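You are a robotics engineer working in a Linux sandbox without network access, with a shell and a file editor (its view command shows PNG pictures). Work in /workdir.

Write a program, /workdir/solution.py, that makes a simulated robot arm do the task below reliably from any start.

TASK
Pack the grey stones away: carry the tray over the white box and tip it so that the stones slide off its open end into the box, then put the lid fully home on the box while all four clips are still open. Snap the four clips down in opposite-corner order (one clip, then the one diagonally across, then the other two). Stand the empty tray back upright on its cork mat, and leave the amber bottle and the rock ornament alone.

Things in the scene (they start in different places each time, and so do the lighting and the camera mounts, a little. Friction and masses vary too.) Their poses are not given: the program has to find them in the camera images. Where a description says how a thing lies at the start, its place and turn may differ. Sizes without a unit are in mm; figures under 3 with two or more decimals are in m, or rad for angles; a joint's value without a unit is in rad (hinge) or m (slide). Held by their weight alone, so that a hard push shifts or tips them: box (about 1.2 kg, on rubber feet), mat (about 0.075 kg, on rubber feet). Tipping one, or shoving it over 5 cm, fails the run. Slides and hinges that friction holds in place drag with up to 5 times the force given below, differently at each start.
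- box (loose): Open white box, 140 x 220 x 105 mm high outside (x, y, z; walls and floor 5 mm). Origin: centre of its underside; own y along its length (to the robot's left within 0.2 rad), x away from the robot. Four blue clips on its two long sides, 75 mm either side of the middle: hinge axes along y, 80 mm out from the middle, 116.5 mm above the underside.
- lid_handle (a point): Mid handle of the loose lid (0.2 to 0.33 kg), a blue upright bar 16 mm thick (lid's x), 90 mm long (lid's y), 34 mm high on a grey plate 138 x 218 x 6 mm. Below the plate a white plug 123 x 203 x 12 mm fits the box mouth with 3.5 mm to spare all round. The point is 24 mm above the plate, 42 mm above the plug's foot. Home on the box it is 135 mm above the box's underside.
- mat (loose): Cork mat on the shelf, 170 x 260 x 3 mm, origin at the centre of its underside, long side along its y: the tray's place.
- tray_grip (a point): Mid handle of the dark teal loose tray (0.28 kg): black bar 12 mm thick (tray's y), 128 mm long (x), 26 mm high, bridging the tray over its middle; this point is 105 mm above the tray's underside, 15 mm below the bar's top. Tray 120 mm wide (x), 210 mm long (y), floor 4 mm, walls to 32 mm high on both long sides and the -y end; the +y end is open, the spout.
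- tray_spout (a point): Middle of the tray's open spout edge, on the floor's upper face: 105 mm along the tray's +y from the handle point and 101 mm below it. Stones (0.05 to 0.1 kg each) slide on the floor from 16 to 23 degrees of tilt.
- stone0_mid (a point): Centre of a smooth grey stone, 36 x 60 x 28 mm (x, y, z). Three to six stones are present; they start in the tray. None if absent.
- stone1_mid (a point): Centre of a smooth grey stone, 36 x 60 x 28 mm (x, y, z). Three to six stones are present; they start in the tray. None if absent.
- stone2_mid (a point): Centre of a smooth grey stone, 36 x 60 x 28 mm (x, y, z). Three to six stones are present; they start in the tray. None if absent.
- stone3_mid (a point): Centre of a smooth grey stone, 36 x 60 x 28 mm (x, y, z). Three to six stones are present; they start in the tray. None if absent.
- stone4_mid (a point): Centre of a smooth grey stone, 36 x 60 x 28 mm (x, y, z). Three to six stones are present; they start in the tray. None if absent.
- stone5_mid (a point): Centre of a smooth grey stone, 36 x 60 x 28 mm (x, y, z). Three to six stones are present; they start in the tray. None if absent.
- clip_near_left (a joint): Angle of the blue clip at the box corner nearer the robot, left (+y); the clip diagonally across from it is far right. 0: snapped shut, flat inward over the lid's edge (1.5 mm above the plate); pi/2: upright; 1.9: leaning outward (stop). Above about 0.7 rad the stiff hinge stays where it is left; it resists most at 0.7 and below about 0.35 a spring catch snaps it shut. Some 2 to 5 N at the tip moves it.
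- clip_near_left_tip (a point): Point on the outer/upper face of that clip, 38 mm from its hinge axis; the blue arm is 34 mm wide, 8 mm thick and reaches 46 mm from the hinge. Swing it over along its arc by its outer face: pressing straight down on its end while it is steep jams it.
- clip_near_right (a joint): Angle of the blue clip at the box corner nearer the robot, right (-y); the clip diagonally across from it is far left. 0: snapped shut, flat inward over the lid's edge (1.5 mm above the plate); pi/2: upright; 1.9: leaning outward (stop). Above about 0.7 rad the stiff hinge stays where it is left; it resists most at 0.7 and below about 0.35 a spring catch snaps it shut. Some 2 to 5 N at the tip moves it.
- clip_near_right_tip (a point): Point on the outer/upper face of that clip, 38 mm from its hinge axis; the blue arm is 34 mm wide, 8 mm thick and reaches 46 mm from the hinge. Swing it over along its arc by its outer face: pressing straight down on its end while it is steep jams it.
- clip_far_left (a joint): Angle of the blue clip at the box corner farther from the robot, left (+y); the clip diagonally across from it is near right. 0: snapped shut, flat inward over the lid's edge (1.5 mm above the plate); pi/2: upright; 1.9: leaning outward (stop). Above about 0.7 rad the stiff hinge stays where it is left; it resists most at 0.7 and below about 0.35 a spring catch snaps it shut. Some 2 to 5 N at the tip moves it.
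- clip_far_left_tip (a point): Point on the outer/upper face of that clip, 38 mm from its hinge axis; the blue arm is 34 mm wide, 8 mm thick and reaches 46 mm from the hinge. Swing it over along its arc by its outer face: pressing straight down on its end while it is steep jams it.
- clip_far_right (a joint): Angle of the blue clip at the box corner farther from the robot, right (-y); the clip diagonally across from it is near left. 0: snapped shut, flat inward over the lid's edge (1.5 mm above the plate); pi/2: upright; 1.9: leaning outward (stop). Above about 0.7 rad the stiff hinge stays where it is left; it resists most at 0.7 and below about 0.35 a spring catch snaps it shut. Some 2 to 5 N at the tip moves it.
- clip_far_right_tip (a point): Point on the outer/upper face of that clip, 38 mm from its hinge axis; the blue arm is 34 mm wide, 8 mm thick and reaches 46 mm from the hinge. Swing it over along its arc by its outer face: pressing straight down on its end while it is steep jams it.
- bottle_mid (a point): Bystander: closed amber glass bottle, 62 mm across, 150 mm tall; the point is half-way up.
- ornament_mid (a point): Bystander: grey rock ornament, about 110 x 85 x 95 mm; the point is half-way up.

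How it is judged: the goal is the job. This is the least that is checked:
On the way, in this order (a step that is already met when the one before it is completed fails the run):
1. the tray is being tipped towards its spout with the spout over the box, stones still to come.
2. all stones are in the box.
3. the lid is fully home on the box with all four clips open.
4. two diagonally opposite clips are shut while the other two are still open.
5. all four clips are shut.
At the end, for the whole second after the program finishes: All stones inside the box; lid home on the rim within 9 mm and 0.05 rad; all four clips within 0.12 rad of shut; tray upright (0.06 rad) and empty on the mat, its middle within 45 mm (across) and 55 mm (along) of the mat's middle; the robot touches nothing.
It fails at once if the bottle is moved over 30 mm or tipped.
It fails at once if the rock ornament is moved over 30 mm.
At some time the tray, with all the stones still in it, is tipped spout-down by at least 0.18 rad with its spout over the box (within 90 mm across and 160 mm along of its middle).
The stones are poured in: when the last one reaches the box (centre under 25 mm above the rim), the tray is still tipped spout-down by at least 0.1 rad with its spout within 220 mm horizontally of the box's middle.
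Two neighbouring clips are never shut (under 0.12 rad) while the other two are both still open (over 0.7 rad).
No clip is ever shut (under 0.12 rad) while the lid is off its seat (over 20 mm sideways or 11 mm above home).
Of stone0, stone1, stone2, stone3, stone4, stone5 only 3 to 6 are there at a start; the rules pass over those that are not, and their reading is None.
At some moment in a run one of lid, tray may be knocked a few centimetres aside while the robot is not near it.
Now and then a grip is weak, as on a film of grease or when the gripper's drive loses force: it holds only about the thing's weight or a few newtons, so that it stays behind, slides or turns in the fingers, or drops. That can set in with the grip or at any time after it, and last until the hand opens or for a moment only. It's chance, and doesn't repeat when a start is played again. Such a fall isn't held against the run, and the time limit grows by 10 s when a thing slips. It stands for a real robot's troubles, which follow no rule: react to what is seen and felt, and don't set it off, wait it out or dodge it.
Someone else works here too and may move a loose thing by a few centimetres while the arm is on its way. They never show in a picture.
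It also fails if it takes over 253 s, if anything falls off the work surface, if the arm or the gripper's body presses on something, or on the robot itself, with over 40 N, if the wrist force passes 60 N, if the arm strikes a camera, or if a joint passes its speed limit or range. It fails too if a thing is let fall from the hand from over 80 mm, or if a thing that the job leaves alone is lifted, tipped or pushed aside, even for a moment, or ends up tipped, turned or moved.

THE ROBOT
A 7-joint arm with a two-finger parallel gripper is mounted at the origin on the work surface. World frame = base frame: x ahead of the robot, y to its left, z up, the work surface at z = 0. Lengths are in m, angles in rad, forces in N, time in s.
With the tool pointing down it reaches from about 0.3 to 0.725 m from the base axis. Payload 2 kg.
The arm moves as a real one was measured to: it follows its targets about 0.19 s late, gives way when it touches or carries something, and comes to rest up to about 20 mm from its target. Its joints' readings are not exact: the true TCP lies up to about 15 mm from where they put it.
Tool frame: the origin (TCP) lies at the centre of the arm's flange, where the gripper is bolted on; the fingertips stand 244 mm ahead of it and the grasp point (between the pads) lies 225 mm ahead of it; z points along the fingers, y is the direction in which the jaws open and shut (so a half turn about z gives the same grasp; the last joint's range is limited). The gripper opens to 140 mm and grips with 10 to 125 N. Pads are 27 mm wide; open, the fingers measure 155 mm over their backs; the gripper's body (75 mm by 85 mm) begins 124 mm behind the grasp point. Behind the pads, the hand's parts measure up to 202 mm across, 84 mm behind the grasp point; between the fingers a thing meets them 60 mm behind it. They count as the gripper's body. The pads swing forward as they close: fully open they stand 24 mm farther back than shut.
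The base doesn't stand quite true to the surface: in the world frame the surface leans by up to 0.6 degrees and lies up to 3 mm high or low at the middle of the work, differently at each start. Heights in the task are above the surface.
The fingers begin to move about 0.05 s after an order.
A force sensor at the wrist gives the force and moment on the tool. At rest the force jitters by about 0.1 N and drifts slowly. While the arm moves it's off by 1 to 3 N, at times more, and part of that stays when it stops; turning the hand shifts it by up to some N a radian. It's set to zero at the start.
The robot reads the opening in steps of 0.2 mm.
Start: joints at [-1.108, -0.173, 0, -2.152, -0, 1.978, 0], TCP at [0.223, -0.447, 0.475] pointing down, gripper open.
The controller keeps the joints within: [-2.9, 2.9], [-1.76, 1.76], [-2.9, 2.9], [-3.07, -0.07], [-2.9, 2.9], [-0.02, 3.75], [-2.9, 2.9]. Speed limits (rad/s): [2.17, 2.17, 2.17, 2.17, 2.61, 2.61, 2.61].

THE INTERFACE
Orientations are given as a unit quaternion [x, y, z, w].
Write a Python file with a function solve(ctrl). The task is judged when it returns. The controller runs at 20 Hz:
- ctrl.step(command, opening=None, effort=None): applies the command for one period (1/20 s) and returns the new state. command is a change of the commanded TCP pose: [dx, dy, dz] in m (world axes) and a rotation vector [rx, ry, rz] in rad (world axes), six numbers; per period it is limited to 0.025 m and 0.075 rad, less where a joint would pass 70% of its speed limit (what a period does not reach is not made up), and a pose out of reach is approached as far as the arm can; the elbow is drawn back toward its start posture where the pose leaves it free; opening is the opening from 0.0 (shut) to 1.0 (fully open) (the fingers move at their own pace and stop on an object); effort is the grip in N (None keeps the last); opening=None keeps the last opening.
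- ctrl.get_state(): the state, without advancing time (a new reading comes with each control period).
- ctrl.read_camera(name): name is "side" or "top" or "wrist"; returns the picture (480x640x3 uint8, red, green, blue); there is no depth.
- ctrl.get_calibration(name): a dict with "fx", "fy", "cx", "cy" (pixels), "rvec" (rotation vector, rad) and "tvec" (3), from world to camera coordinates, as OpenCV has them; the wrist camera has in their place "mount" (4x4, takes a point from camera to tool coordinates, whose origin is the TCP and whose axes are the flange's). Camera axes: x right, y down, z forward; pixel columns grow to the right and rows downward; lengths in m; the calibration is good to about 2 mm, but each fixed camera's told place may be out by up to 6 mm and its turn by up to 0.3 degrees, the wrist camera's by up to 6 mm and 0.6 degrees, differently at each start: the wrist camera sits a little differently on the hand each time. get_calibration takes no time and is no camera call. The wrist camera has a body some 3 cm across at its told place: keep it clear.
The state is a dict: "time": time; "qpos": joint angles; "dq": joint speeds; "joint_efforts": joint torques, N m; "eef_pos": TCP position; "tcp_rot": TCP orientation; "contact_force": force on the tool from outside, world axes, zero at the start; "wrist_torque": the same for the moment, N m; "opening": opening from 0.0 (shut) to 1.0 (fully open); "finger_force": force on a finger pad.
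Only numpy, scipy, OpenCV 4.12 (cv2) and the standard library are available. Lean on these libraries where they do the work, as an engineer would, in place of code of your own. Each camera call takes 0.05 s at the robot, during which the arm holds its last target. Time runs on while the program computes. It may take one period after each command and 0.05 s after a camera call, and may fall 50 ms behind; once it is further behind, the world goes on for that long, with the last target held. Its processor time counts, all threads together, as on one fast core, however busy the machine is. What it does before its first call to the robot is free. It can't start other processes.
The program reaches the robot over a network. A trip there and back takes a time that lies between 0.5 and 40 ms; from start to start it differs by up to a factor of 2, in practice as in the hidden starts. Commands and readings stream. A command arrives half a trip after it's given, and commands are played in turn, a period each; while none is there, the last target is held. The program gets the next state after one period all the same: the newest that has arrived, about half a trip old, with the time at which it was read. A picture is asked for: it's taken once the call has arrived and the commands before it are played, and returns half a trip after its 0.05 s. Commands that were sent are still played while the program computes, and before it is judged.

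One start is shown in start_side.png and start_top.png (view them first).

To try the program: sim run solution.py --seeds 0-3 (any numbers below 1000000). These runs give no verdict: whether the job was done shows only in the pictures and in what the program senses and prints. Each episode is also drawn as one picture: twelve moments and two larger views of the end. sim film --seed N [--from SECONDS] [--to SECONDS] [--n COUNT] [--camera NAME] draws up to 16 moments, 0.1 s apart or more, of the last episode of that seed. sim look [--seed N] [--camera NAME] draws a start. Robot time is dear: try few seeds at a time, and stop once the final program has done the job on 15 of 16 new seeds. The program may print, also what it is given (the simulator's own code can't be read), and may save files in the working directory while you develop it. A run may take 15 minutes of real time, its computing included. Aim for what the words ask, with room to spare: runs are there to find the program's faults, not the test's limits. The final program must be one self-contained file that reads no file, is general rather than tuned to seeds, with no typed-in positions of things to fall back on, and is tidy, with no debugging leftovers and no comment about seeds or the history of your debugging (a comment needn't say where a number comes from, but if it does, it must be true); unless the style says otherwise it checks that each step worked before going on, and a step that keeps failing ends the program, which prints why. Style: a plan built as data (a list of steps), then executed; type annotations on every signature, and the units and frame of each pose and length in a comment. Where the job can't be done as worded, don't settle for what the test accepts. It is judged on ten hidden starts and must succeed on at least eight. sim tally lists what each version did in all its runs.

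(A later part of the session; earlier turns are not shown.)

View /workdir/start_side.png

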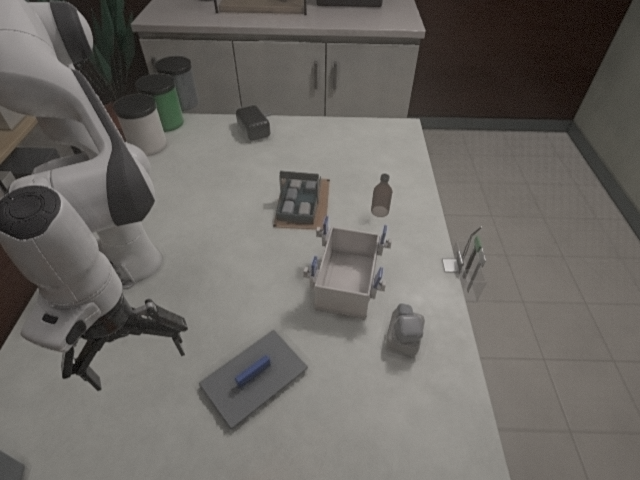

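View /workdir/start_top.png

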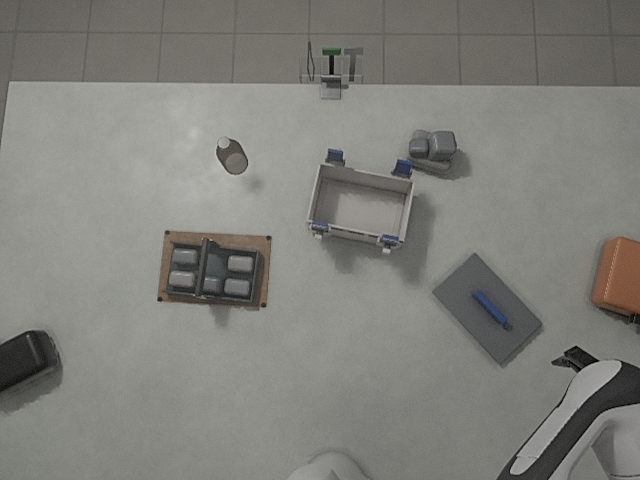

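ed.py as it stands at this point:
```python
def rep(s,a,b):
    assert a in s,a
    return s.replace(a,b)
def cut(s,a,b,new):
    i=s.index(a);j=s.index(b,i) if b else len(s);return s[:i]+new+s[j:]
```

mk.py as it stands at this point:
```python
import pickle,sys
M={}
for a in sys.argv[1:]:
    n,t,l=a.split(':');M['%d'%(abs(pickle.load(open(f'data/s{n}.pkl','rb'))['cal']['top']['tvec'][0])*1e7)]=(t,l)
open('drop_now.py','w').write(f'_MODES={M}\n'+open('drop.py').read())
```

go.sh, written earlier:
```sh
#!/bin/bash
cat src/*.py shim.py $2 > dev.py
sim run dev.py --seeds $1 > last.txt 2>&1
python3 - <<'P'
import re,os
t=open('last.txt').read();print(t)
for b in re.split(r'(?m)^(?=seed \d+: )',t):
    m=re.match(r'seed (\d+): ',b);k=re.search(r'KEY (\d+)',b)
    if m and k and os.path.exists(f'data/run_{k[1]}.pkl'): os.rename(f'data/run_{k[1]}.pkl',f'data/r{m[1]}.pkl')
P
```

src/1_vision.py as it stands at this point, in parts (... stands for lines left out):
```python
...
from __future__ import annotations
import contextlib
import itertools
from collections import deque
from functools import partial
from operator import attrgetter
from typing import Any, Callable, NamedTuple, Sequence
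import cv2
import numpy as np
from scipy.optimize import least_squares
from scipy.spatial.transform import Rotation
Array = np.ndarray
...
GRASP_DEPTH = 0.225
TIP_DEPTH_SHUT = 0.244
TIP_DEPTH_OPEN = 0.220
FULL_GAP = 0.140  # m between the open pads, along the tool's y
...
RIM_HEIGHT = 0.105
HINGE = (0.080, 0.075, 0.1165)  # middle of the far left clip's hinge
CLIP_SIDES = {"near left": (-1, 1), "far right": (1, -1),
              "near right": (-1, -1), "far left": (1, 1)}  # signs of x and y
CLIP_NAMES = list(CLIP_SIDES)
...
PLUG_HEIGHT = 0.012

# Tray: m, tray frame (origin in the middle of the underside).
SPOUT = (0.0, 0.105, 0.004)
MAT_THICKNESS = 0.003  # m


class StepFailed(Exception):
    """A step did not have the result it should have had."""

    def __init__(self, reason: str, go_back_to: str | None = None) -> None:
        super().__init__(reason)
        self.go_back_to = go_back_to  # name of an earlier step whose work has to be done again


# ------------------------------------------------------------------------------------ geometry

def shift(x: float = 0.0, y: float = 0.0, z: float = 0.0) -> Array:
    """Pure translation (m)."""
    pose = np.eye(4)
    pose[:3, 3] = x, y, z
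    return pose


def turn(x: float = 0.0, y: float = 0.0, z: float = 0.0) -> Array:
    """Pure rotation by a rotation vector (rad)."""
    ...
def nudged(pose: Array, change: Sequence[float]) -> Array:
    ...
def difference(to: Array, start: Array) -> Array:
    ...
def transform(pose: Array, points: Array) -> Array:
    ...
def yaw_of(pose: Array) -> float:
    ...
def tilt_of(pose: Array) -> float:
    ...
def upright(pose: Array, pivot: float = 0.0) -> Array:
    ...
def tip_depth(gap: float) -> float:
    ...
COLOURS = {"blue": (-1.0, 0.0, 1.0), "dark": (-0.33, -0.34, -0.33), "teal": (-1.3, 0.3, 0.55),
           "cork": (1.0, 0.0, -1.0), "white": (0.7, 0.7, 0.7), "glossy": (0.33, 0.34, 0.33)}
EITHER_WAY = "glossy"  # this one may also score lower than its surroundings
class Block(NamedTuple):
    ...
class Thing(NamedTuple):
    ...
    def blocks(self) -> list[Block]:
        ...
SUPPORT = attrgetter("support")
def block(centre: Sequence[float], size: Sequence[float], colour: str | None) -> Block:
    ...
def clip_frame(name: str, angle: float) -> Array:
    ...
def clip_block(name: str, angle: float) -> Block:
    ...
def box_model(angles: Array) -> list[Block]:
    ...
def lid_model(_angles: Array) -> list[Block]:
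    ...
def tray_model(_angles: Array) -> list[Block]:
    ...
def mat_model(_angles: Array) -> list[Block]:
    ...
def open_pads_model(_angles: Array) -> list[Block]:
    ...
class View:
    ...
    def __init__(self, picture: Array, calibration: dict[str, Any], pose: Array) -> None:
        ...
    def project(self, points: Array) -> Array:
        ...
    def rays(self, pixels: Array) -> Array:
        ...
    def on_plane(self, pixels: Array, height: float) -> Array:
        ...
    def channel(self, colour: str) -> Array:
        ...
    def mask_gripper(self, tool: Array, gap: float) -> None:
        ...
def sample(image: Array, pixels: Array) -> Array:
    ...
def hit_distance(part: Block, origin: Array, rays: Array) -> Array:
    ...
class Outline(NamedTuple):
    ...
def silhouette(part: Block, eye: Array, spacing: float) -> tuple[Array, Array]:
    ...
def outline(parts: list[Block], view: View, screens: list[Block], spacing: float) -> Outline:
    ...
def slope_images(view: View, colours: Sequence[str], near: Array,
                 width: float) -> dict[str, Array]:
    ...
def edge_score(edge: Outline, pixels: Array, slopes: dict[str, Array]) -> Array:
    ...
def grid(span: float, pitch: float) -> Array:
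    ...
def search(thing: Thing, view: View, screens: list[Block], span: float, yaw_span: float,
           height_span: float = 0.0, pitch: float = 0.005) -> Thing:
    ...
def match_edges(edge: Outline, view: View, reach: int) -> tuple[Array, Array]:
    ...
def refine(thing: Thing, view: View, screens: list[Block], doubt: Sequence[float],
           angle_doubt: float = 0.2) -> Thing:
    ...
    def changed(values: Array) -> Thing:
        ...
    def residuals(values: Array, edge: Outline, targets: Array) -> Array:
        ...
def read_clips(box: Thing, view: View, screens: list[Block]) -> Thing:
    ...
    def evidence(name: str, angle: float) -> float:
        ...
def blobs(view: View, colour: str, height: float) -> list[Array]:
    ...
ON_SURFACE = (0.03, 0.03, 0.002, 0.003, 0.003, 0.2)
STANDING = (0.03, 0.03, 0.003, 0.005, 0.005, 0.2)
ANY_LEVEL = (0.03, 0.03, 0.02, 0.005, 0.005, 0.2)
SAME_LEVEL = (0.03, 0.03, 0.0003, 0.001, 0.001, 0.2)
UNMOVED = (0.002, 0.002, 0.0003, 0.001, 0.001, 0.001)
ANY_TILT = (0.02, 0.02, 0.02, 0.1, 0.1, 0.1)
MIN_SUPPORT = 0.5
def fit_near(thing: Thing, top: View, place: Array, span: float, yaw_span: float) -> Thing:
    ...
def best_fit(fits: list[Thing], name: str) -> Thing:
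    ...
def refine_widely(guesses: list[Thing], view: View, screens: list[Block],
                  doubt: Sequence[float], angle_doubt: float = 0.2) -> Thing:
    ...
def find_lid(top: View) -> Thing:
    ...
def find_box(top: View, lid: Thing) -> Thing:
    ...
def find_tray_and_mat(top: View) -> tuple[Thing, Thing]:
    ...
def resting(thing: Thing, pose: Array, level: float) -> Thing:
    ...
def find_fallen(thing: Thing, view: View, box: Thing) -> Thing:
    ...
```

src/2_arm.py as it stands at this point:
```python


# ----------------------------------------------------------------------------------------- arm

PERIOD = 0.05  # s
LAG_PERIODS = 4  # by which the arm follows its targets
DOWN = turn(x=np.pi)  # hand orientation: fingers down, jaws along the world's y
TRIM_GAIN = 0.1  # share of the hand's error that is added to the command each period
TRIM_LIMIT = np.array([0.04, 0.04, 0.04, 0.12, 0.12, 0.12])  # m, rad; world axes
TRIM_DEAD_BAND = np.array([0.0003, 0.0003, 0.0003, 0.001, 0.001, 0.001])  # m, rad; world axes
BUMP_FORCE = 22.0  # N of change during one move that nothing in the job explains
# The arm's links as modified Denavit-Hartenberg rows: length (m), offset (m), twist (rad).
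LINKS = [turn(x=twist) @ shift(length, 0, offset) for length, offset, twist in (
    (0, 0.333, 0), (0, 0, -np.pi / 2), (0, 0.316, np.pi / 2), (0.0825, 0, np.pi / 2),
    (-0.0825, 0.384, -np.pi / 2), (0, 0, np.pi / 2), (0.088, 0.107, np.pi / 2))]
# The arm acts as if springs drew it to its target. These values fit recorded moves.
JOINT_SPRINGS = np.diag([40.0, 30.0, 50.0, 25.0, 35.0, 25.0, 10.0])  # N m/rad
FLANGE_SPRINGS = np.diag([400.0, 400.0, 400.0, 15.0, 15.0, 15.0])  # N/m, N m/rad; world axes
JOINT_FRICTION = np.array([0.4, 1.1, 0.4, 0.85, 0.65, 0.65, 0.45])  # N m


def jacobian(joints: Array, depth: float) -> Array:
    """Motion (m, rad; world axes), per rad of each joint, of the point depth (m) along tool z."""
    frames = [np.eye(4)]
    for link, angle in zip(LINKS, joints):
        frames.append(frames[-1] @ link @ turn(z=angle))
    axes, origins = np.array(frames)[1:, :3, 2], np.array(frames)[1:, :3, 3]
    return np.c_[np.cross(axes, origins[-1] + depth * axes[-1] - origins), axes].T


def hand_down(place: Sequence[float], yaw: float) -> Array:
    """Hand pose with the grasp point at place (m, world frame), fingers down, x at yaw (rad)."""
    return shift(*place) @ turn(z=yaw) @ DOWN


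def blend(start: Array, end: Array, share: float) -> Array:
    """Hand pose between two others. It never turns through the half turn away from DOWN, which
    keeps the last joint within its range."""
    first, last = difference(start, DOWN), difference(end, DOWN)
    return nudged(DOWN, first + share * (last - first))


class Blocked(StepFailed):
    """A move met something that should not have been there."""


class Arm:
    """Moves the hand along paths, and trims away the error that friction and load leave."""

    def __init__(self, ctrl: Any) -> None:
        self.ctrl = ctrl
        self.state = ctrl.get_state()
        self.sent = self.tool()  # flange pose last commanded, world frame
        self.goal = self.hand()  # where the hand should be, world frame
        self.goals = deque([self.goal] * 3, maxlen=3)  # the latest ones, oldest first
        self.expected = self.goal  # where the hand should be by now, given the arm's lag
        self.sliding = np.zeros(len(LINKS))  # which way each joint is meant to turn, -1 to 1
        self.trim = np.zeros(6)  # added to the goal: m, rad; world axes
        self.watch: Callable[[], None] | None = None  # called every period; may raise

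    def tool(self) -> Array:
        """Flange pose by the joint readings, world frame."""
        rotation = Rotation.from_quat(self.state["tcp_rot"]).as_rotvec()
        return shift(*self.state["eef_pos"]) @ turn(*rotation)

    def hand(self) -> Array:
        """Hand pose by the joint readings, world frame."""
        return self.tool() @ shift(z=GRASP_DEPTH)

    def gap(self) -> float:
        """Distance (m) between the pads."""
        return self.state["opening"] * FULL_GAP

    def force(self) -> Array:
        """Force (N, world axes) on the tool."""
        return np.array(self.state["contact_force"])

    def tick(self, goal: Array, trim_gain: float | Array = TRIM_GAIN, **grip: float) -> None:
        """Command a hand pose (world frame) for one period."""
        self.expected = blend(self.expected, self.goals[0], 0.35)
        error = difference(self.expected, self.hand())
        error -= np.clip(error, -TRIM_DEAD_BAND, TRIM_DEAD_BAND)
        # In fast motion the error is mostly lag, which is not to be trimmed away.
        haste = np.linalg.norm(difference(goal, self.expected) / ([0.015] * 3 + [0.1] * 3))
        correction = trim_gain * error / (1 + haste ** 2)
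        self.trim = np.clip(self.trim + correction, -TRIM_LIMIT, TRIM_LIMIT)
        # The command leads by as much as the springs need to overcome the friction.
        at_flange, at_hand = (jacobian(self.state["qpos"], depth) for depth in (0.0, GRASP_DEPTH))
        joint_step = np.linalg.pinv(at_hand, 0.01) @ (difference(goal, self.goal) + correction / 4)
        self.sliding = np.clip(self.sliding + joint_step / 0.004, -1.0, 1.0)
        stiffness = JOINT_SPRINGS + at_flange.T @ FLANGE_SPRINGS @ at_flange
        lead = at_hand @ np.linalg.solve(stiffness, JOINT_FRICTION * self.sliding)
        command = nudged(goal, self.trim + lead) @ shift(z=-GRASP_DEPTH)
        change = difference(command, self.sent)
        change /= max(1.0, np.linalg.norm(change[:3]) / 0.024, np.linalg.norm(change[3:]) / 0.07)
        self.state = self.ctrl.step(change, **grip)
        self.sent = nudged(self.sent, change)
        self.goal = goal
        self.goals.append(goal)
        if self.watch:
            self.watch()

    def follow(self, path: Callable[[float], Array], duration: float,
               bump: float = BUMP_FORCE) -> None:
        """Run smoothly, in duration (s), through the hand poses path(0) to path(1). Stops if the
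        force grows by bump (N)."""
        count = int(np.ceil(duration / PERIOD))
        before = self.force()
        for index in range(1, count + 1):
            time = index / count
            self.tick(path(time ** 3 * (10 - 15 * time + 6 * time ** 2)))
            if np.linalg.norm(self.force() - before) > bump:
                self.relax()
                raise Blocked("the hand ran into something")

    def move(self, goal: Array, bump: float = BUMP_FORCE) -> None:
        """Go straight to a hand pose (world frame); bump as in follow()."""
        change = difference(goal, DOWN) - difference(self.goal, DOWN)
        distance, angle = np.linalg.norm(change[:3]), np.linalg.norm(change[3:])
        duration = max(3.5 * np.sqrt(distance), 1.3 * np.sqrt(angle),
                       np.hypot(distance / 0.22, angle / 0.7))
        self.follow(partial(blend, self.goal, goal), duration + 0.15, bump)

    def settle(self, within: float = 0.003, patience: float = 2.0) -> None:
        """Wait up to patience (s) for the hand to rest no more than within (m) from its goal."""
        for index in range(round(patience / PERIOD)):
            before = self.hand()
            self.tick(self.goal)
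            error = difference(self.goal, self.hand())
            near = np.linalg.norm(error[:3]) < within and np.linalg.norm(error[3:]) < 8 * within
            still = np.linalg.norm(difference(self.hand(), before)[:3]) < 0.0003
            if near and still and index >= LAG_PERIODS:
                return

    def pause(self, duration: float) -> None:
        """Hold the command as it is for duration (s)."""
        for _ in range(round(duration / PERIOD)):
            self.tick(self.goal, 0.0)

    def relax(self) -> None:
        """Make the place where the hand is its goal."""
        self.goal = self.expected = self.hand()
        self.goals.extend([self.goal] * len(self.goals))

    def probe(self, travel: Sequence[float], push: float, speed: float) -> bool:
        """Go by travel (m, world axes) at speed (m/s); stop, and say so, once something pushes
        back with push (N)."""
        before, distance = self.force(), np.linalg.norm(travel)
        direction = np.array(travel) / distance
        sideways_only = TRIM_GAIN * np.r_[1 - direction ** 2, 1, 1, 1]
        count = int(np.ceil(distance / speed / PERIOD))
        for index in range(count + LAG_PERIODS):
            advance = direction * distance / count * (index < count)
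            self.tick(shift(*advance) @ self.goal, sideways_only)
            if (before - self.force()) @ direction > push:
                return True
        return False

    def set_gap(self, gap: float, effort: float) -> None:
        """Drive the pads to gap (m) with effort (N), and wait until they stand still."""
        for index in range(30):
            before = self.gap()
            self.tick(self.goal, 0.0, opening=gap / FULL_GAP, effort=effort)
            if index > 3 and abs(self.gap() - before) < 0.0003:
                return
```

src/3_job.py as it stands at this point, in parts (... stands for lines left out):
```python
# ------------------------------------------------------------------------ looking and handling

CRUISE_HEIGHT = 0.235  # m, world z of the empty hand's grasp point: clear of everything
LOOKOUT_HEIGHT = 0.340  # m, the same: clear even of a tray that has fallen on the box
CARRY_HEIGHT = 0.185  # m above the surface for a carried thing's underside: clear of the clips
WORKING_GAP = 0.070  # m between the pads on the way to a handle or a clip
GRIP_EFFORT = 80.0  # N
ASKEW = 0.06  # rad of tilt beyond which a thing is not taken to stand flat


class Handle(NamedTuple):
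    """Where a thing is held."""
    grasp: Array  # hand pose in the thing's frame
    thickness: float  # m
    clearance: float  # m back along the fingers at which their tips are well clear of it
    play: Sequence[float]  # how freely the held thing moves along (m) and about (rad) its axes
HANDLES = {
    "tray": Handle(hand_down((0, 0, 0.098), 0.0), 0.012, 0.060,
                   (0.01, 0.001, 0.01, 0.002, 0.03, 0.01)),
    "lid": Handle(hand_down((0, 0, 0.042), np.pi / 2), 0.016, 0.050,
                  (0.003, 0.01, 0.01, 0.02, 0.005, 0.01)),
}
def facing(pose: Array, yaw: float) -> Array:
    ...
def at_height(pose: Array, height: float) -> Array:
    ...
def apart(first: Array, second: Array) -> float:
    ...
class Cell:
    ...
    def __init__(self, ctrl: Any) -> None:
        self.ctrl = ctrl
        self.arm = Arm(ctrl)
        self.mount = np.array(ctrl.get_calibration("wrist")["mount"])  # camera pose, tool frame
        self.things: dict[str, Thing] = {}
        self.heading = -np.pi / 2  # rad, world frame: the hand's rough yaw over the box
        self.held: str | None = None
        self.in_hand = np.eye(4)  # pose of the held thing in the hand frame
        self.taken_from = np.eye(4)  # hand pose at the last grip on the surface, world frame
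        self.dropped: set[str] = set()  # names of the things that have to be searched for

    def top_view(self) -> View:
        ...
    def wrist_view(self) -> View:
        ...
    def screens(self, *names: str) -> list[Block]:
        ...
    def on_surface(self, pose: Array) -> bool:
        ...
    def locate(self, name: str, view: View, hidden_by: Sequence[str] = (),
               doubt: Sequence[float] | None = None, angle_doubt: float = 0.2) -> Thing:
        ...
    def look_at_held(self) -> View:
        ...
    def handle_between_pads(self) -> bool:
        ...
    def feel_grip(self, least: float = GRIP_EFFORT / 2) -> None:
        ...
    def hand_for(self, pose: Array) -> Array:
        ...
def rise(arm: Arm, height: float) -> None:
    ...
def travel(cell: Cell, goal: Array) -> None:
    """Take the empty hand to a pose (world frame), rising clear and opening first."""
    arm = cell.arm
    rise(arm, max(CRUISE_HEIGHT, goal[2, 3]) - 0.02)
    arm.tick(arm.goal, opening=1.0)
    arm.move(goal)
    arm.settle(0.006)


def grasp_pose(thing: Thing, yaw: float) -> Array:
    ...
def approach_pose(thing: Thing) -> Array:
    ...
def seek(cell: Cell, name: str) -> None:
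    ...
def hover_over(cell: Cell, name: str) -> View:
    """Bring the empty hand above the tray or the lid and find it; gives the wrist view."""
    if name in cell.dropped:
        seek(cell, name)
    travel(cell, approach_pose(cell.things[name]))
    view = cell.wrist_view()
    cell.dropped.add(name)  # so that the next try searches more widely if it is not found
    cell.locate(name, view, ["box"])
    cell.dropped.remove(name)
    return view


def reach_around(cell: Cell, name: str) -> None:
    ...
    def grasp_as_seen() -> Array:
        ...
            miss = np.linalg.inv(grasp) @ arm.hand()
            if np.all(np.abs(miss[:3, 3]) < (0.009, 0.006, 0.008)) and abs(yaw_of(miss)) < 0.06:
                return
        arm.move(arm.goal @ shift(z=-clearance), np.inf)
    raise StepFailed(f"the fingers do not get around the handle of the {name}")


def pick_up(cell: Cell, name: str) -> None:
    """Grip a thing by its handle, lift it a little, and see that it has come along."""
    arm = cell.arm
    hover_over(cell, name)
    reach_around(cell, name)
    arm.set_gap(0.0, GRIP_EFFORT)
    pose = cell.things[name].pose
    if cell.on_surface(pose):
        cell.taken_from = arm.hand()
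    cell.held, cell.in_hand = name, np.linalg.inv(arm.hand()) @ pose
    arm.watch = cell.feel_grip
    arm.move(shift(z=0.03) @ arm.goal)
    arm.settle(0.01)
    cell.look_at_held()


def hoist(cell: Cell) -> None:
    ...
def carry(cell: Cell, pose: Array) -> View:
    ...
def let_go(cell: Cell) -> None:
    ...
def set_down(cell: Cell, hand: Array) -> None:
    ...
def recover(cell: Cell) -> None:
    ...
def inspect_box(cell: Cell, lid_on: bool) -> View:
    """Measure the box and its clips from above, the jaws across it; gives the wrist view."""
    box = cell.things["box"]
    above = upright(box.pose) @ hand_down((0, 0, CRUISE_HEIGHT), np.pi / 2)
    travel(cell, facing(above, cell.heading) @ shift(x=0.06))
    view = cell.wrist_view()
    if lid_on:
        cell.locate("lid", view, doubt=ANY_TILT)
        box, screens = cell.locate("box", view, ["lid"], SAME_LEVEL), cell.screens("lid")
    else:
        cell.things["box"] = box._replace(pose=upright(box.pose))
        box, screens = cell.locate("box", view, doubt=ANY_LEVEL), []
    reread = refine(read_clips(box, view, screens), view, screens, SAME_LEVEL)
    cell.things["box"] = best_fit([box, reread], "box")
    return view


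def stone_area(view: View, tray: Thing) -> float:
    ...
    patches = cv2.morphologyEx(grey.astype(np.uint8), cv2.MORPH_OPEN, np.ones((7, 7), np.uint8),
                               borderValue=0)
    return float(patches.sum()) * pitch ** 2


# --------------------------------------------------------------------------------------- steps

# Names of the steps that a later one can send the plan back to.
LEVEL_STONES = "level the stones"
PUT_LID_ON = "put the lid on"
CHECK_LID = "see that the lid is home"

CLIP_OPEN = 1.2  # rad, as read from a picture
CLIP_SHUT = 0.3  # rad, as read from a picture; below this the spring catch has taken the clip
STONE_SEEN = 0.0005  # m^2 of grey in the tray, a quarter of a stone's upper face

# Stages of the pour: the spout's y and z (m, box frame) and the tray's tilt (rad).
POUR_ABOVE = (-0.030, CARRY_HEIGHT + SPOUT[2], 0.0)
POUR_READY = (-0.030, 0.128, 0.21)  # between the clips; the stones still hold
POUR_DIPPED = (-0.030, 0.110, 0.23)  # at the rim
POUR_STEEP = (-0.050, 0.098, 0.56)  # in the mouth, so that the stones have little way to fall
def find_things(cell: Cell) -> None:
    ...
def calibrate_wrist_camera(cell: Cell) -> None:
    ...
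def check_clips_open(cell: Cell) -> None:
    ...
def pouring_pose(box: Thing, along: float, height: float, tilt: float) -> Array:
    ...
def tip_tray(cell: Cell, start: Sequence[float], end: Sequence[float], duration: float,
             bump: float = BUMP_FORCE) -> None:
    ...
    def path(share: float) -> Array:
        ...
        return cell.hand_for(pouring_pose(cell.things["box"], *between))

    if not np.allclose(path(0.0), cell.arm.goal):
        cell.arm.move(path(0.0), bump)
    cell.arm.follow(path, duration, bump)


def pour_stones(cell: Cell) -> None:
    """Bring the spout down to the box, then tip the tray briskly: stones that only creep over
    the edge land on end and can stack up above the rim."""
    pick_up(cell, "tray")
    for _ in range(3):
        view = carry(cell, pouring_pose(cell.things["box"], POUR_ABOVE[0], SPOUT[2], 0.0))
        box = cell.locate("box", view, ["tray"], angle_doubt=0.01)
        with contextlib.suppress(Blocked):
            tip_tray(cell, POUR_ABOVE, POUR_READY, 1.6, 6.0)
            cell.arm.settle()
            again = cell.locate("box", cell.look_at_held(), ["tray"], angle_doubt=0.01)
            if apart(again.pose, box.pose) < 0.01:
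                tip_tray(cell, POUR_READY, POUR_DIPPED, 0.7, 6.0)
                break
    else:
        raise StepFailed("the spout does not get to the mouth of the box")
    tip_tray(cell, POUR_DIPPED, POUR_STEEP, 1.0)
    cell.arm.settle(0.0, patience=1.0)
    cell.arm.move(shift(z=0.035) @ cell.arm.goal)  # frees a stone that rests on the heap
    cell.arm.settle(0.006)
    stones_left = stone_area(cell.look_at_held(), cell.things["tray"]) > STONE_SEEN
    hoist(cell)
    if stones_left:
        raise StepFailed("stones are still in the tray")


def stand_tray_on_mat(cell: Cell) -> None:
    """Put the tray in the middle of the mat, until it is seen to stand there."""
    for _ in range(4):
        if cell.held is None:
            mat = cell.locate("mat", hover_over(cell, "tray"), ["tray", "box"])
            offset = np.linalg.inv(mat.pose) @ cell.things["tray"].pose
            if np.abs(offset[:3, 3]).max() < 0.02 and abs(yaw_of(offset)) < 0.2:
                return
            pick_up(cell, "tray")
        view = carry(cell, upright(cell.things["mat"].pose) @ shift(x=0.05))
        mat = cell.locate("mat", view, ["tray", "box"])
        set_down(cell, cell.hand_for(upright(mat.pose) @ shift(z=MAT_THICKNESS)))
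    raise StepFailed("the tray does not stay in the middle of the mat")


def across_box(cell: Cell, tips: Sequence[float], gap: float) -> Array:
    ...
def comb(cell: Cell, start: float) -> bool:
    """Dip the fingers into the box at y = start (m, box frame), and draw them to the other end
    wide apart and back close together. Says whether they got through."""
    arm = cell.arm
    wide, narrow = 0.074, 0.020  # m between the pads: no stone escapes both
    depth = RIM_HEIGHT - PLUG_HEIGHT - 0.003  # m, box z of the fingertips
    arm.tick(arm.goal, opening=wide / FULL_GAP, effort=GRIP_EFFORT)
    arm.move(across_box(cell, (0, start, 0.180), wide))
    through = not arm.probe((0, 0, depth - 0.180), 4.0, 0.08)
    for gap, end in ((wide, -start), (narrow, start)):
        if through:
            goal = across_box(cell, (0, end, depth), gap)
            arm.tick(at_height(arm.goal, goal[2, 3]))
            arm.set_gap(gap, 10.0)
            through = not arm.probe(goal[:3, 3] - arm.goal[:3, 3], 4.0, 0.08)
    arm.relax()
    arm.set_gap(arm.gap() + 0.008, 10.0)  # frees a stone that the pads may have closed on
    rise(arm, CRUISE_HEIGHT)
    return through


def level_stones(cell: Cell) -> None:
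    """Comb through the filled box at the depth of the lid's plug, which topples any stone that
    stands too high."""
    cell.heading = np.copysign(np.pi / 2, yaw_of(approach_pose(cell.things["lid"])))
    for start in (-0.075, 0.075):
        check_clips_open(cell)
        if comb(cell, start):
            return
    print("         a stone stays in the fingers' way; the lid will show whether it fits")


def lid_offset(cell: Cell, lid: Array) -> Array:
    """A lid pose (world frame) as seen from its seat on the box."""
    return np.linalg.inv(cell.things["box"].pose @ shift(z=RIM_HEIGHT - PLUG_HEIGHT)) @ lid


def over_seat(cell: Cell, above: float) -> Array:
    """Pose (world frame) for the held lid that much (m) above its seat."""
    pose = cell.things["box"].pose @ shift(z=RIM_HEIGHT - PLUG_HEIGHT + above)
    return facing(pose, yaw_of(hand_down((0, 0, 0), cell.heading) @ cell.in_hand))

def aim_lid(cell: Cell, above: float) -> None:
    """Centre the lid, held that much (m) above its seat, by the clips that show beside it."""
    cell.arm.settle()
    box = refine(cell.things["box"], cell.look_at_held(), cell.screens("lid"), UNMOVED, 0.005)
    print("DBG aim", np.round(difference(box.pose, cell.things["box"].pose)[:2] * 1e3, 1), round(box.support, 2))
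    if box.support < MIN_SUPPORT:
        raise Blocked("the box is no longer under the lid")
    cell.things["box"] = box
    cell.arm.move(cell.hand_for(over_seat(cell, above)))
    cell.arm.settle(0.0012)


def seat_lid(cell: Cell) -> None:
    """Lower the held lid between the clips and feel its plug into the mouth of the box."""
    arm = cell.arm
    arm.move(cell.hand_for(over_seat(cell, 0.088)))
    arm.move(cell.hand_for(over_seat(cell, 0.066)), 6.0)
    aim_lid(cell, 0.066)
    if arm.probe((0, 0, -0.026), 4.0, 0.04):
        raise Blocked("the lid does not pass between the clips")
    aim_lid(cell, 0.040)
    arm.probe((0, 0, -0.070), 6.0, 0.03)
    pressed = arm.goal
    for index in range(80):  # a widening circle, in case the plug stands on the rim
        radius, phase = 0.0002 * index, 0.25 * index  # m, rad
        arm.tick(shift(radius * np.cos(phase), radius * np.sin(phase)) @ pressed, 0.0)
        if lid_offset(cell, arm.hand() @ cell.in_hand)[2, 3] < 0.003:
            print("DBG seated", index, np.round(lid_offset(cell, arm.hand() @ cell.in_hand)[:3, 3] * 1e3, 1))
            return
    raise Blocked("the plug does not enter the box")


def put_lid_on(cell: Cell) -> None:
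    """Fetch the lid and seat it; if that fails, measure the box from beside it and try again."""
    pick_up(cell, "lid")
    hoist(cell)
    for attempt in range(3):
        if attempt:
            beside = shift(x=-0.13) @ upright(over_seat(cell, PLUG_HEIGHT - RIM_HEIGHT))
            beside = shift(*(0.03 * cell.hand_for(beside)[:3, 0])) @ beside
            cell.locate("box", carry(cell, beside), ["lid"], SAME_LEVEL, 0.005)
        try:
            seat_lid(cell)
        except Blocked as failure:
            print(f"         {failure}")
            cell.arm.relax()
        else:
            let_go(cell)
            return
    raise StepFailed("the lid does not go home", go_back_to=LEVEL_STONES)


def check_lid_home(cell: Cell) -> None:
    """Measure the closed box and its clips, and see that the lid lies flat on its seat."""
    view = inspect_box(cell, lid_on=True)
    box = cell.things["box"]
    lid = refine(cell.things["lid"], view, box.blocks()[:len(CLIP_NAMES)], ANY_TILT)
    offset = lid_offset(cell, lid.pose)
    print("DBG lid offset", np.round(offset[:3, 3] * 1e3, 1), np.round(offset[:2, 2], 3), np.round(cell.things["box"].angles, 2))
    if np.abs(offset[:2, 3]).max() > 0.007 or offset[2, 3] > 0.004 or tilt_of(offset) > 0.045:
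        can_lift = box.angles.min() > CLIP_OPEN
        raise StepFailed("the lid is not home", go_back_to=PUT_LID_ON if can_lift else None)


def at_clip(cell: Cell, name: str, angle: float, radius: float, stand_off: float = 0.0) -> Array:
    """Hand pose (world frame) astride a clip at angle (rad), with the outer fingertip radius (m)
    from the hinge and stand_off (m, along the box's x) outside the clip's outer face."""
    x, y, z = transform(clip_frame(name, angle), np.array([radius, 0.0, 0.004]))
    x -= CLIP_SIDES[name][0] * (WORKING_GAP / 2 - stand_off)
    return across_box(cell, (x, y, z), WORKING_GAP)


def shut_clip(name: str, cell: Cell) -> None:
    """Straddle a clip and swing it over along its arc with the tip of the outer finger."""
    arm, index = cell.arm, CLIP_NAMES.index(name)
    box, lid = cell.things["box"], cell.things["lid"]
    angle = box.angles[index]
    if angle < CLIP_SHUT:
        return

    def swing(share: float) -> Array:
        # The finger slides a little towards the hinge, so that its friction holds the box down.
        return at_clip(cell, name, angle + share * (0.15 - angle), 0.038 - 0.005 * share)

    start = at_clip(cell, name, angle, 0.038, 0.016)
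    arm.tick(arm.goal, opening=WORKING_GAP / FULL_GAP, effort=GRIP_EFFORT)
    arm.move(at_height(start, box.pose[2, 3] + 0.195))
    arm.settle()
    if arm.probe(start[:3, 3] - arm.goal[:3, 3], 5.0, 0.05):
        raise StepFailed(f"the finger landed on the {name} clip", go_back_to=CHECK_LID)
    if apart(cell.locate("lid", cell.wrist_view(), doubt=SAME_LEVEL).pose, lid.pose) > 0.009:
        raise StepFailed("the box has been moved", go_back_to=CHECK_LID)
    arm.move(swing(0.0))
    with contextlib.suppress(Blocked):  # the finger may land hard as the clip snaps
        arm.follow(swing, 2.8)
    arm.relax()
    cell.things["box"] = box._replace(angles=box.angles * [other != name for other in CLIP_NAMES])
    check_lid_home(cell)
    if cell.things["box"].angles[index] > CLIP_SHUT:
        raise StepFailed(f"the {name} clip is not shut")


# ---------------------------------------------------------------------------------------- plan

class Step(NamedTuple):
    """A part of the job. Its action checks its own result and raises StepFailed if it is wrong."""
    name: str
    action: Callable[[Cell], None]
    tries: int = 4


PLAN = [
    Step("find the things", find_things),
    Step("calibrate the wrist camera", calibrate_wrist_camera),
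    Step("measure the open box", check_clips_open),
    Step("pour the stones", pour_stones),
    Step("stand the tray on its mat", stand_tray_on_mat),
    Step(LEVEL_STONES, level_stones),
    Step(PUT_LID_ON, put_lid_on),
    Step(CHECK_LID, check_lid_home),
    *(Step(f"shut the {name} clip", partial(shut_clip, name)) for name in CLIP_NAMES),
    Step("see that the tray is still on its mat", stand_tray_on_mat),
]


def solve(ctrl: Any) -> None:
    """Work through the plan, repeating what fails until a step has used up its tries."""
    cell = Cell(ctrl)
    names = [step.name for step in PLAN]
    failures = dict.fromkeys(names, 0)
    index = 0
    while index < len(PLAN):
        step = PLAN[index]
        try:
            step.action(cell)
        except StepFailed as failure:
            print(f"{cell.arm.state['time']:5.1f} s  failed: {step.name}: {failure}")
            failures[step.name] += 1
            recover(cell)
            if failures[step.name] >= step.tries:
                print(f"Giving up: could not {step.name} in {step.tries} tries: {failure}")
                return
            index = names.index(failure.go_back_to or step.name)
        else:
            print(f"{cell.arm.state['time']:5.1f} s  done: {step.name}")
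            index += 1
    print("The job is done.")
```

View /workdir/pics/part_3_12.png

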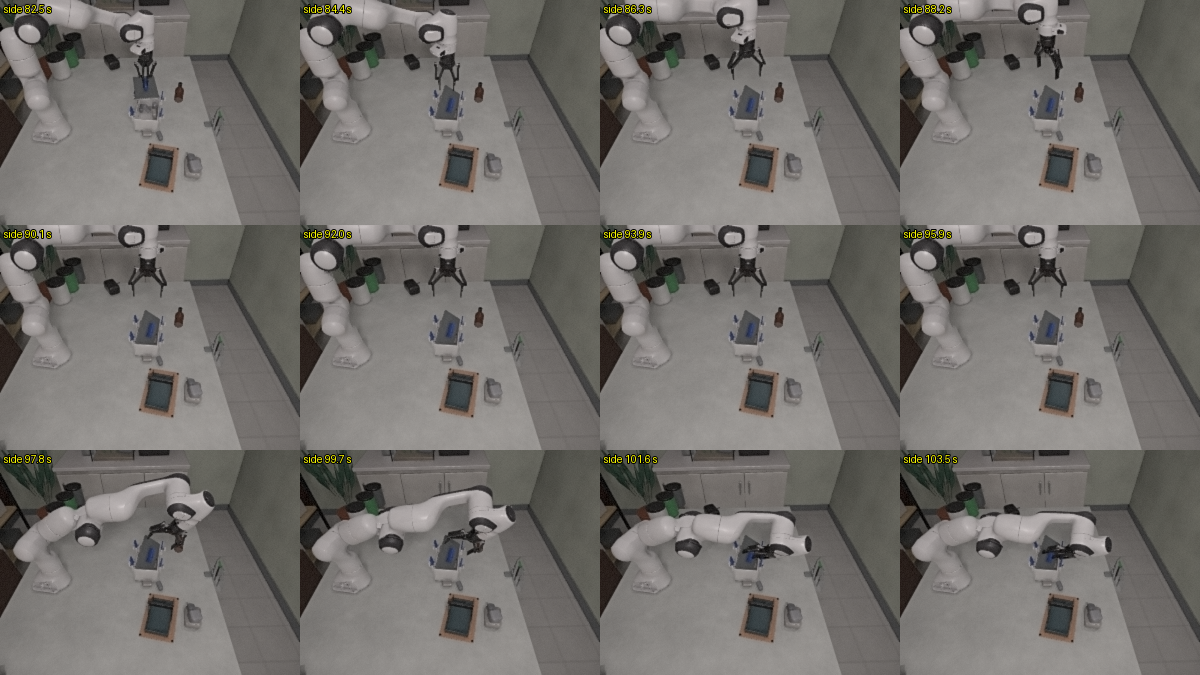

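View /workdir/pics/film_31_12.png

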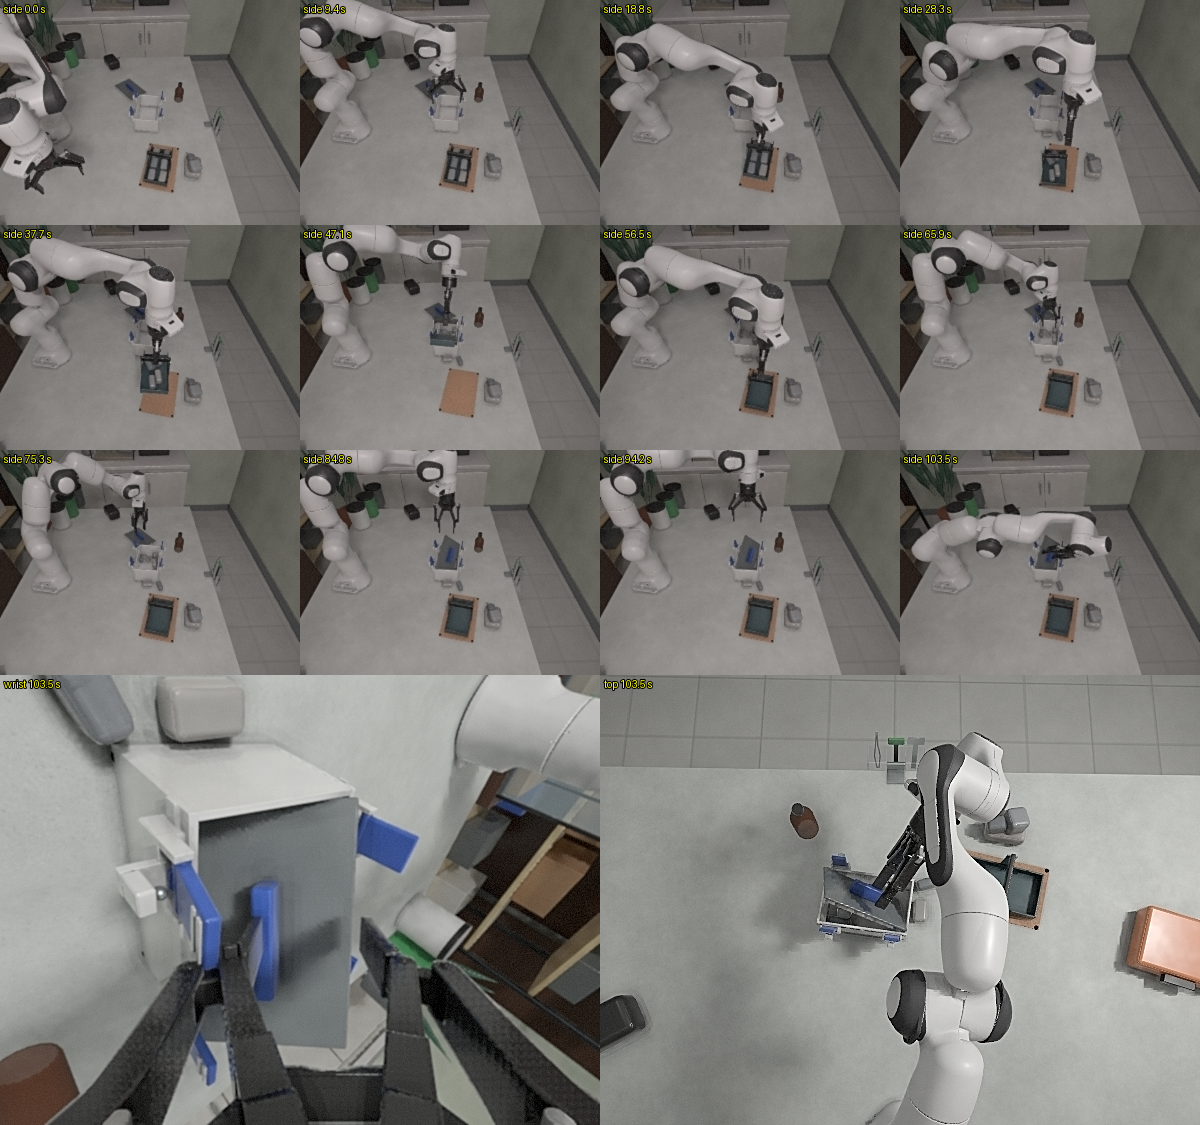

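```bash
cd /workdir; python3 - <<'E'
from ed import *
s=open('src/1_vision.py').read()
s=cut(s,'class StepFailed','# ------------------------------------------------------------------------------------ geometry','''class StepFailed(Exception):
    """A step did not have the result it should have had."""


class Blocked(StepFailed):
    """A move met something that should not have been there."""


class BeyondRepair(StepFailed):
    """Trying again would not help, or would do harm."""


''')
open('src/1_vision.py','w').write(s)
s=open('src/2_arm.py').read()
s=cut(s,'class Blocked','class Arm:','')
s=rep(s,'''    def relax(''','''    def load(self) -> float:
        """Mean downward force (N) on the tool over a few periods at rest."""
        readings = []
        for _ in range(5):
            self.tick(self.goal)
            readings.append(-self.force()[2])
        return float(np.mean(readings))

    def relax(''')
open('src/2_arm.py','w').write(s)
s=open('src/3_job.py').read()
s=rep(s,"self.taken_from = np.eye(4)  # hand pose at the last grip on the surface, world frame","self.rest = np.eye(4)  # hand pose at which it can be put down, world frame\n        self.weight = 0.0  # N, of the held thing\n        self.full_tray: tuple[float, float] | None = None  # weight (N) and stone area (m^2)\n        self.pouring_begun = False")
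s=s.replace("taken_from","rest")
s=rep(s,"ASKEW = 0.06  # rad of tilt beyond which a thing is not taken to stand flat\n","ASKEW = 0.06  # rad of tilt beyond which a thing is not taken to stand flat\nTOO_STEEP = 0.9  # rad of tilt beyond which the hand would run into the box or the surface\n")
s=rep(s,'''        seek(cell, name)
''','''        seek(cell, name)
    if tilt_of(cell.things[name].pose) > TOO_STEEP:
        raise BeyondRepair(f"the {name} has fallen so that its handle cannot be reached")
''')
s=rep(s,'''    arm.set_gap(0.0, GRIP_EFFORT)
''','''    tare = arm.load()
    arm.set_gap(0.0, GRIP_EFFORT)
''')
s=rep(s,'''    arm.settle(0.01)
    cell.look_at_held()
''','''    arm.settle(0.01)
    cell.weight = arm.load() - tare
    return cell.look_at_held()
''')
s=rep(s,'''def pick_up(cell: Cell, name: str) -> None:
    """Grip a thing by its handle, lift it a little, and see that it has come along."""''','''def pick_up(cell: Cell, name: str) -> View:
    """Grip a thing by its handle, lift it a little, weigh it, and see that it has come along;
    gives the wrist view."""''')
s=rep(s,'''    arm = cell.arm
    arm.move(at_height(hand, arm.goal[2, 3]))''','''    arm, cell.rest = cell.arm, hand
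    arm.move(at_height(hand, arm.goal[2, 3]))''')
s=rep(s,'''def pour_stones''','''def check_none_spilled(cell: Cell, view: View) -> None:
    """Until the pour begins, the tray must weigh and look as it did when it was first lifted."""
    area = stone_area(view, cell.things["tray"])
    cell.full_tray = cell.full_tray or (cell.weight, area)
    full_weight, full_area = cell.full_tray
    print("DBG load", round(cell.weight, 2), round(area * 1e6))
    if not cell.pouring_begun and cell.weight < full_weight - 0.35 and area < full_area - STONE_SEEN:
        raise BeyondRepair("stones were spilled before they could be poured")


def pour_stones''')
s=rep(s,'''stack up above the rim."""
    pick_up(cell, "tray")''','''stack up above the rim."""
    check_none_spilled(cell, pick_up(cell, "tray"))''')
s=rep(s,'''            cell.arm.settle()
            again =''','''            cell.pouring_begun = True
            cell.arm.settle()
            again =''')
s=cut(s,'def stand_tray_on_mat','        view = carry(cell, upright(cell.things["mat"]','''def tray_is_on_mat(cell: Cell) -> bool:
    """Look whether the tray stands upright in the middle of the mat."""
    view = hover_over(cell, "tray")
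    tray = cell.things["tray"].pose
    if apart(tray, cell.things["mat"].pose) > 0.1 or not cell.on_surface(tray):
        return False
    mat = cell.locate("mat", view, ["tray", "box"]).pose
    return apart(tray, mat) < 0.022 and abs(yaw_of(np.linalg.inv(mat) @ tray)) < 0.2


def stand_tray_on_mat(cell: Cell) -> None:
    """Put the tray in the middle of the mat, until it is seen to stand there."""
    for _ in range(4):
        if cell.held is None:
            if tray_is_on_mat(cell):
                return
            pick_up(cell, "tray")
''')
s=cut(s,'def level_stones','def lid_offset','''def level_stones(cell: Cell) -> None:
    """Comb through the filled box at the depth of the lid's plug, which topples any stone that
    stands too high."""
    for start in (-0.075, 0.075):
        inspect_box(cell, lid_on=False)
        if comb(cell, start):
            return


def check_filled_box(cell: Cell) -> None:
    """Measure the box again, with the hand turned as it will be when it brings the lid."""
    cell.heading = np.copysign(np.pi / 2, yaw_of(approach_pose(cell.things["lid"])))
    check_clips_open(cell)


''')
s=rep(s,"depth - 0.180), 4.0, 0.08)","depth - 0.180), 4.0, 0.05)")
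s=rep(s,'''    aim_lid(cell, 0.066)
''','''    aim_lid(cell, 0.066)
    cell.rest = cell.hand_for(over_seat(cell, 0.0))
''')
s=cut(s,'def put_lid_on','def check_lid_home','''def put_lid_on(cell: Cell) -> None:
    """Fetch the lid and seat it. If that fails, measure the box from beside it and try again; if
    it still fails, put the lid back and level the stones."""
    if cell.things["box"].angles.min() < CLIP_OPEN:
        raise BeyondRepair("the lid cannot be moved, as a clip is no longer open")
    pick_up(cell, "lid")
    taken_from = cell.rest
    hoist(cell)
    for attempt in range(3):
        if attempt:
            beside = shift(x=-0.13) @ upright(over_seat(cell, PLUG_HEIGHT - RIM_HEIGHT))
            beside = shift(*(0.03 * cell.hand_for(beside)[:3, 0])) @ beside
            cell.locate("box", carry(cell, beside), ["lid"], SAME_LEVEL, 0.02)
        try:
            seat_lid(cell)
        except Blocked as failure:
            report(cell, str(failure))
            cell.arm.relax()
            cell.rest = taken_from
        else:
            let_go(cell)
            return
    hoist(cell)
    set_down(cell, taken_from)
    level_stones(cell)
    raise StepFailed("the lid does not go home")


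''')
s=cut(s,"        can_lift =","\n\ndef at_clip",'''        raise StepFailed("the lid is not home")
''')
s=s.replace(", go_back_to=CHECK_LID","")
s=cut(s,"# Names of the steps that","CLIP_OPEN =","")
s=cut(s,'class Step(',None,'''class Step(NamedTuple):
    """A part of the job. Its action checks its own result and raises StepFailed if it is wrong."""
    name: str
    action: Callable[[Cell], None]
    retry_from: str | None = None  # the earlier step to go back to after a failure
    tries: int = 4


PLAN = [
    Step("find the things", find_things),
    Step("calibrate the wrist camera", calibrate_wrist_camera),
    Step("measure the open box", check_clips_open),
    Step("pour the stones", pour_stones),
    Step("stand the tray on its mat", stand_tray_on_mat),
    Step("measure the filled box", check_filled_box),
    Step("put the lid on", put_lid_on),
    Step("see that the lid is home", check_lid_home, retry_from="put the lid on"),
    Step("shut the near left clip", partial(shut_clip, "near left")),
    Step("shut the far right clip", partial(shut_clip, "far right")),
    Step("shut the near right clip", partial(shut_clip, "near right")),
    Step("shut the far left clip", partial(shut_clip, "far left")),
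    Step("see that the tray is still on its mat", stand_tray_on_mat),
]


def solve(ctrl: Any) -> None:
    """Work through the plan, repeating what fails until a step has used up its tries."""
    cell = Cell(ctrl)
    names = [step.name for step in PLAN]
    failures = dict.fromkeys(names, 0)
    index = 0
    while index < len(PLAN):
        step = PLAN[index]
        try:
            step.action(cell)
        except StepFailed as failure:
            report(cell, f"failed to {step.name}: {failure}")
            failures[step.name] += 1
            recover(cell)
            if isinstance(failure, BeyondRepair) or failures[step.name] >= step.tries:
                report(cell, f"GIVING UP, could not {step.name}: {failure}")
                return
            index = names.index(step.retry_from or step.name)
        else:
            report(cell, f"done: {step.name}")
            index += 1
    report(cell, "all steps are done")
''')
s=cut(s,'def shut_clip','# ---------------------------------------------------------------------------------------- plan','''def swing_clip(cell: Cell, name: str) -> None:
    """Straddle a clip and swing it over along its arc with the tip of the outer finger."""
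    arm, box, lid = cell.arm, cell.things["box"], cell.things["lid"]
    angle = box.angles[CLIP_NAMES.index(name)]

    def arc(share: float) -> Array:
        # The finger slides a little towards the hinge, so that its friction holds the box down.
        return at_clip(cell, name, angle + share * (0.15 - angle), 0.038 - 0.005 * share)

    start = at_clip(cell, name, angle, 0.038, 0.016)
    arm.tick(arm.goal, opening=WORKING_GAP / FULL_GAP, effort=GRIP_EFFORT)
    arm.move(at_height(start, box.pose[2, 3] + 0.195))
    arm.settle()
    if arm.probe(start[:3, 3] - arm.goal[:3, 3], 5.0, 0.05):
        raise Blocked(f"the finger landed on the {name} clip")
    if apart(cell.locate("lid", cell.wrist_view(), doubt=SAME_LEVEL).pose, lid.pose) > 0.009:
        raise Blocked("the box has been moved")
    arm.move(arc(0.0))
    arm.follow(arc, 2.8)


def shut_clip(name: str, cell: Cell) -> None:
    """Swing a clip over, and see that it is shut and the lid still home."""
    try:
        swing_clip(cell, name)
    except Blocked as failure:
        report(cell, str(failure))
    cell.arm.relax()
    check_lid_home(cell)
    if cell.things["box"].angles[CLIP_NAMES.index(name)] > CLIP_SHUT:
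        raise StepFailed(f"the {name} clip is not shut")


''')
s=rep(s,'''        box, screens = cell.locate("box", view, ["lid"], SAME_LEVEL), cell.screens("lid")
''','''        screens = cell.screens("lid")
        moved = shift(*(cell.things["lid"].pose[:2, 3] - box.pose[:2, 3])) @ box.pose
        cell.things["box"] = read_clips(box._replace(pose=moved), view, screens)
        box = cell.locate("box", view, ["lid"], SAME_LEVEL)
''')
s=rep(s,'''        moved = shift(*(cell.things["lid"].pose[:2, 3] - box.pose[:2, 3])) @ box.pose
        cell.things["box"] = read_clips(box._replace(pose=moved), view, screens)
''','''        if apart(lid.pose, box.pose) > 0.008:  # the box may have been moved with the lid on it
            box = search(box, view, screens, 0.06, 0.3)
        cell.things["box"] = read_clips(box, view, screens)
''')
s=rep(s,'        cell.locate("lid", view, doubt=ANY_TILT)','        lid = cell.locate("lid", view, doubt=ANY_TILT)')
s=rep(s,'''def rise(''','''def report(cell: Cell, message: str) -> None:
    """Print a message with the robot's time."""
    print(f"{cell.arm.state['time']:5.1f} s  {message}")


def rise(''')
open('src/3_job.py','w').write(s)
E
cat > slow.py <<'E'
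_tt=tip_tray
def tip_tray(cell,a,b,d,*k): _tt(cell,a,b,9.0 if b is POUR_STEEP else d,*k)
POUR_STEEP=(-0.035,0.098,0.50)
E
./go.sh 6 slow.py; python3 mk.py 12:high:x 13:steep:above 1:transit:high;  for s in 12 13 1; do ./go.sh $s drop_now.py; done
```

```text
seed 6: ran (123.62 s, 8.27 s of it while the program computed)
  peaks (forces smoothed over 0.04 s; joint_speed as a share of its limit): {'wrist_N': 8.93, 'joint_speed': 0.54}; upsets: ['lid knocked at 18.4 s']
  printed:
      0.0 s  done: find the things
      6.3 s  done: calibrate the wrist camera
      7.9 s  done: measure the open box
    DBG load 7.04 10636
     41.9 s  done: pour the stones
     51.5 s  done: stand the tray on its mat
     55.3 s  done: measure the filled box
    DBG aim [ 1.  -0.3] 0.87
    DBG aim [-0.4  0.6] 0.83
    DBG seated 0 [-0.3 -0.4 -2.1]
     78.2 s  done: put the lid on
    DBG lid offset [ 0.4 -1.  -0.5] [-0.015  0.013] [1.82 1.78 1.53 1.54]
     79.9 s  done: see that the lid is home
    DBG lid offset [ 0.3 -1.  -0.6] [-0.016  0.016] [0.02 1.78 1.53 1.53]
     88.7 s  done: shut the near left clip
    DBG lid offset [ 0.7 -1.4 -0.1] [-0.019  0.016] [-0.    0.15  1.52  1.54]
     98.6 s  done: shut the far right clip
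    DBG lid offset [ 0.7 -1.5 -0.8] [-0.018  0.014] [-0.03  0.11  0.04  1.55]
    108.1 s  done: shut the near right clip
    DBG lid offset [ 0.5 -1.4 -0.8] [-0.021  0.014] [-0.02  0.12  0.08  0.06]
    117.9 s  done: shut the far left clip
    122.0 s  done: see that the tray is still on its mat
    122.0 s  all steps are done
    KEY 23838
seed 6 drawn, picture: /workdir/pics/film_32_6.png
1 run

seed 12: ran (42.05 s, 8.4 s of it while the program computed)
  peaks (forces smoothed over 0.04 s; joint_speed as a share of its limit): {'wrist_N': 8.57, 'joint_speed': 0.52}; upsets: ['lid knocked at 14.1 s']
  printed:
      0.0 s  done: find the things
      6.7 s  done: calibrate the wrist camera
      8.2 s  done: measure the open box
    DBG load 7.45 8940
    INJECT t 19.9083
     20.0 s  failed to pour the stones: the grip on the tray has given way
    DBG load 6.25 7948
     36.5 s  failed to pour the stones: stones were spilled before they could be poured
     40.7 s  GIVING UP, could not pour the stones: stones were spilled before they could be poured
    KEY 65859
seed 12 drawn, picture: /workdir/pics/film_33_12.png
1 run

seed 13: ran (72.26 s, 20.68 s of it while the program computed)
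  peaks (forces smoothed over 0.04 s; joint_speed as a share of its limit): {'wrist_N': 6.3, 'joint_speed': 0.54}; upsets: ['box was moved 32 mm at 5.8 s', 'lid knocked at 45.0 s']
  printed:
      0.0 s  done: find the things
      6.5 s  done: calibrate the wrist camera
      7.9 s  done: measure the open box
    DBG load 5.05 8288
    INJECT t 26.35
     26.4 s  failed to pour the stones: the grip on the tray has given way
     38.4 s  failed to pour the stones: the tray cannot be made out in the pictures
     56.2 s  failed to pour the stones: the grip on the tray has given way
     69.6 s  failed to pour the stones: the tray cannot be made out in the pictures
     70.9 s  GIVING UP, could not pour the stones: the tray cannot be made out in the pictures
    KEY 261190
seed 13 drawn, picture: /workdir/pics/film_34_13.png
1 run

seed 1: ran (125.17 s, 18.23 s of it while the program computed)
  peaks (forces smoothed over 0.04 s; joint_speed as a share of its limit): {'wrist_N': 8.33, 'joint_speed': 0.53}; upsets: ['tray knocked at 58.5 s']
  printed:
      0.0 s  done: find the things
      6.4 s  done: calibrate the wrist camera
      7.8 s  done: measure the open box
    DBG load 7.09 11304
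    INJECT t 20.6917
     20.8 s  failed to pour the stones: the grip on the tray has given way
    DBG load 7.74 8576
     50.1 s  done: pour the stones
     78.4 s  done: stand the tray on its mat
     82.5 s  done: measure the filled box
    INJECT l 93.4167
     93.5 s  failed to put the lid on: the grip on the lid has given way
    DBG aim [0.4 1.1] 0.87
    DBG aim [-0.1  0.6] 0.78
    DBG seated 0 [ 0.3 -0.1 -1.5]
    121.8 s  done: put the lid on
    DBG lid offset [ 1.3 -1.1  0. ] [-0.011  0.023] [1.52 1.5  1.77 1.54]
    123.2 s  done: see that the lid is home
    123.2 s  all steps are done
    KEY 452516
seed 1 drawn, picture: /workdir/pics/film_35_1.png
1 run
```

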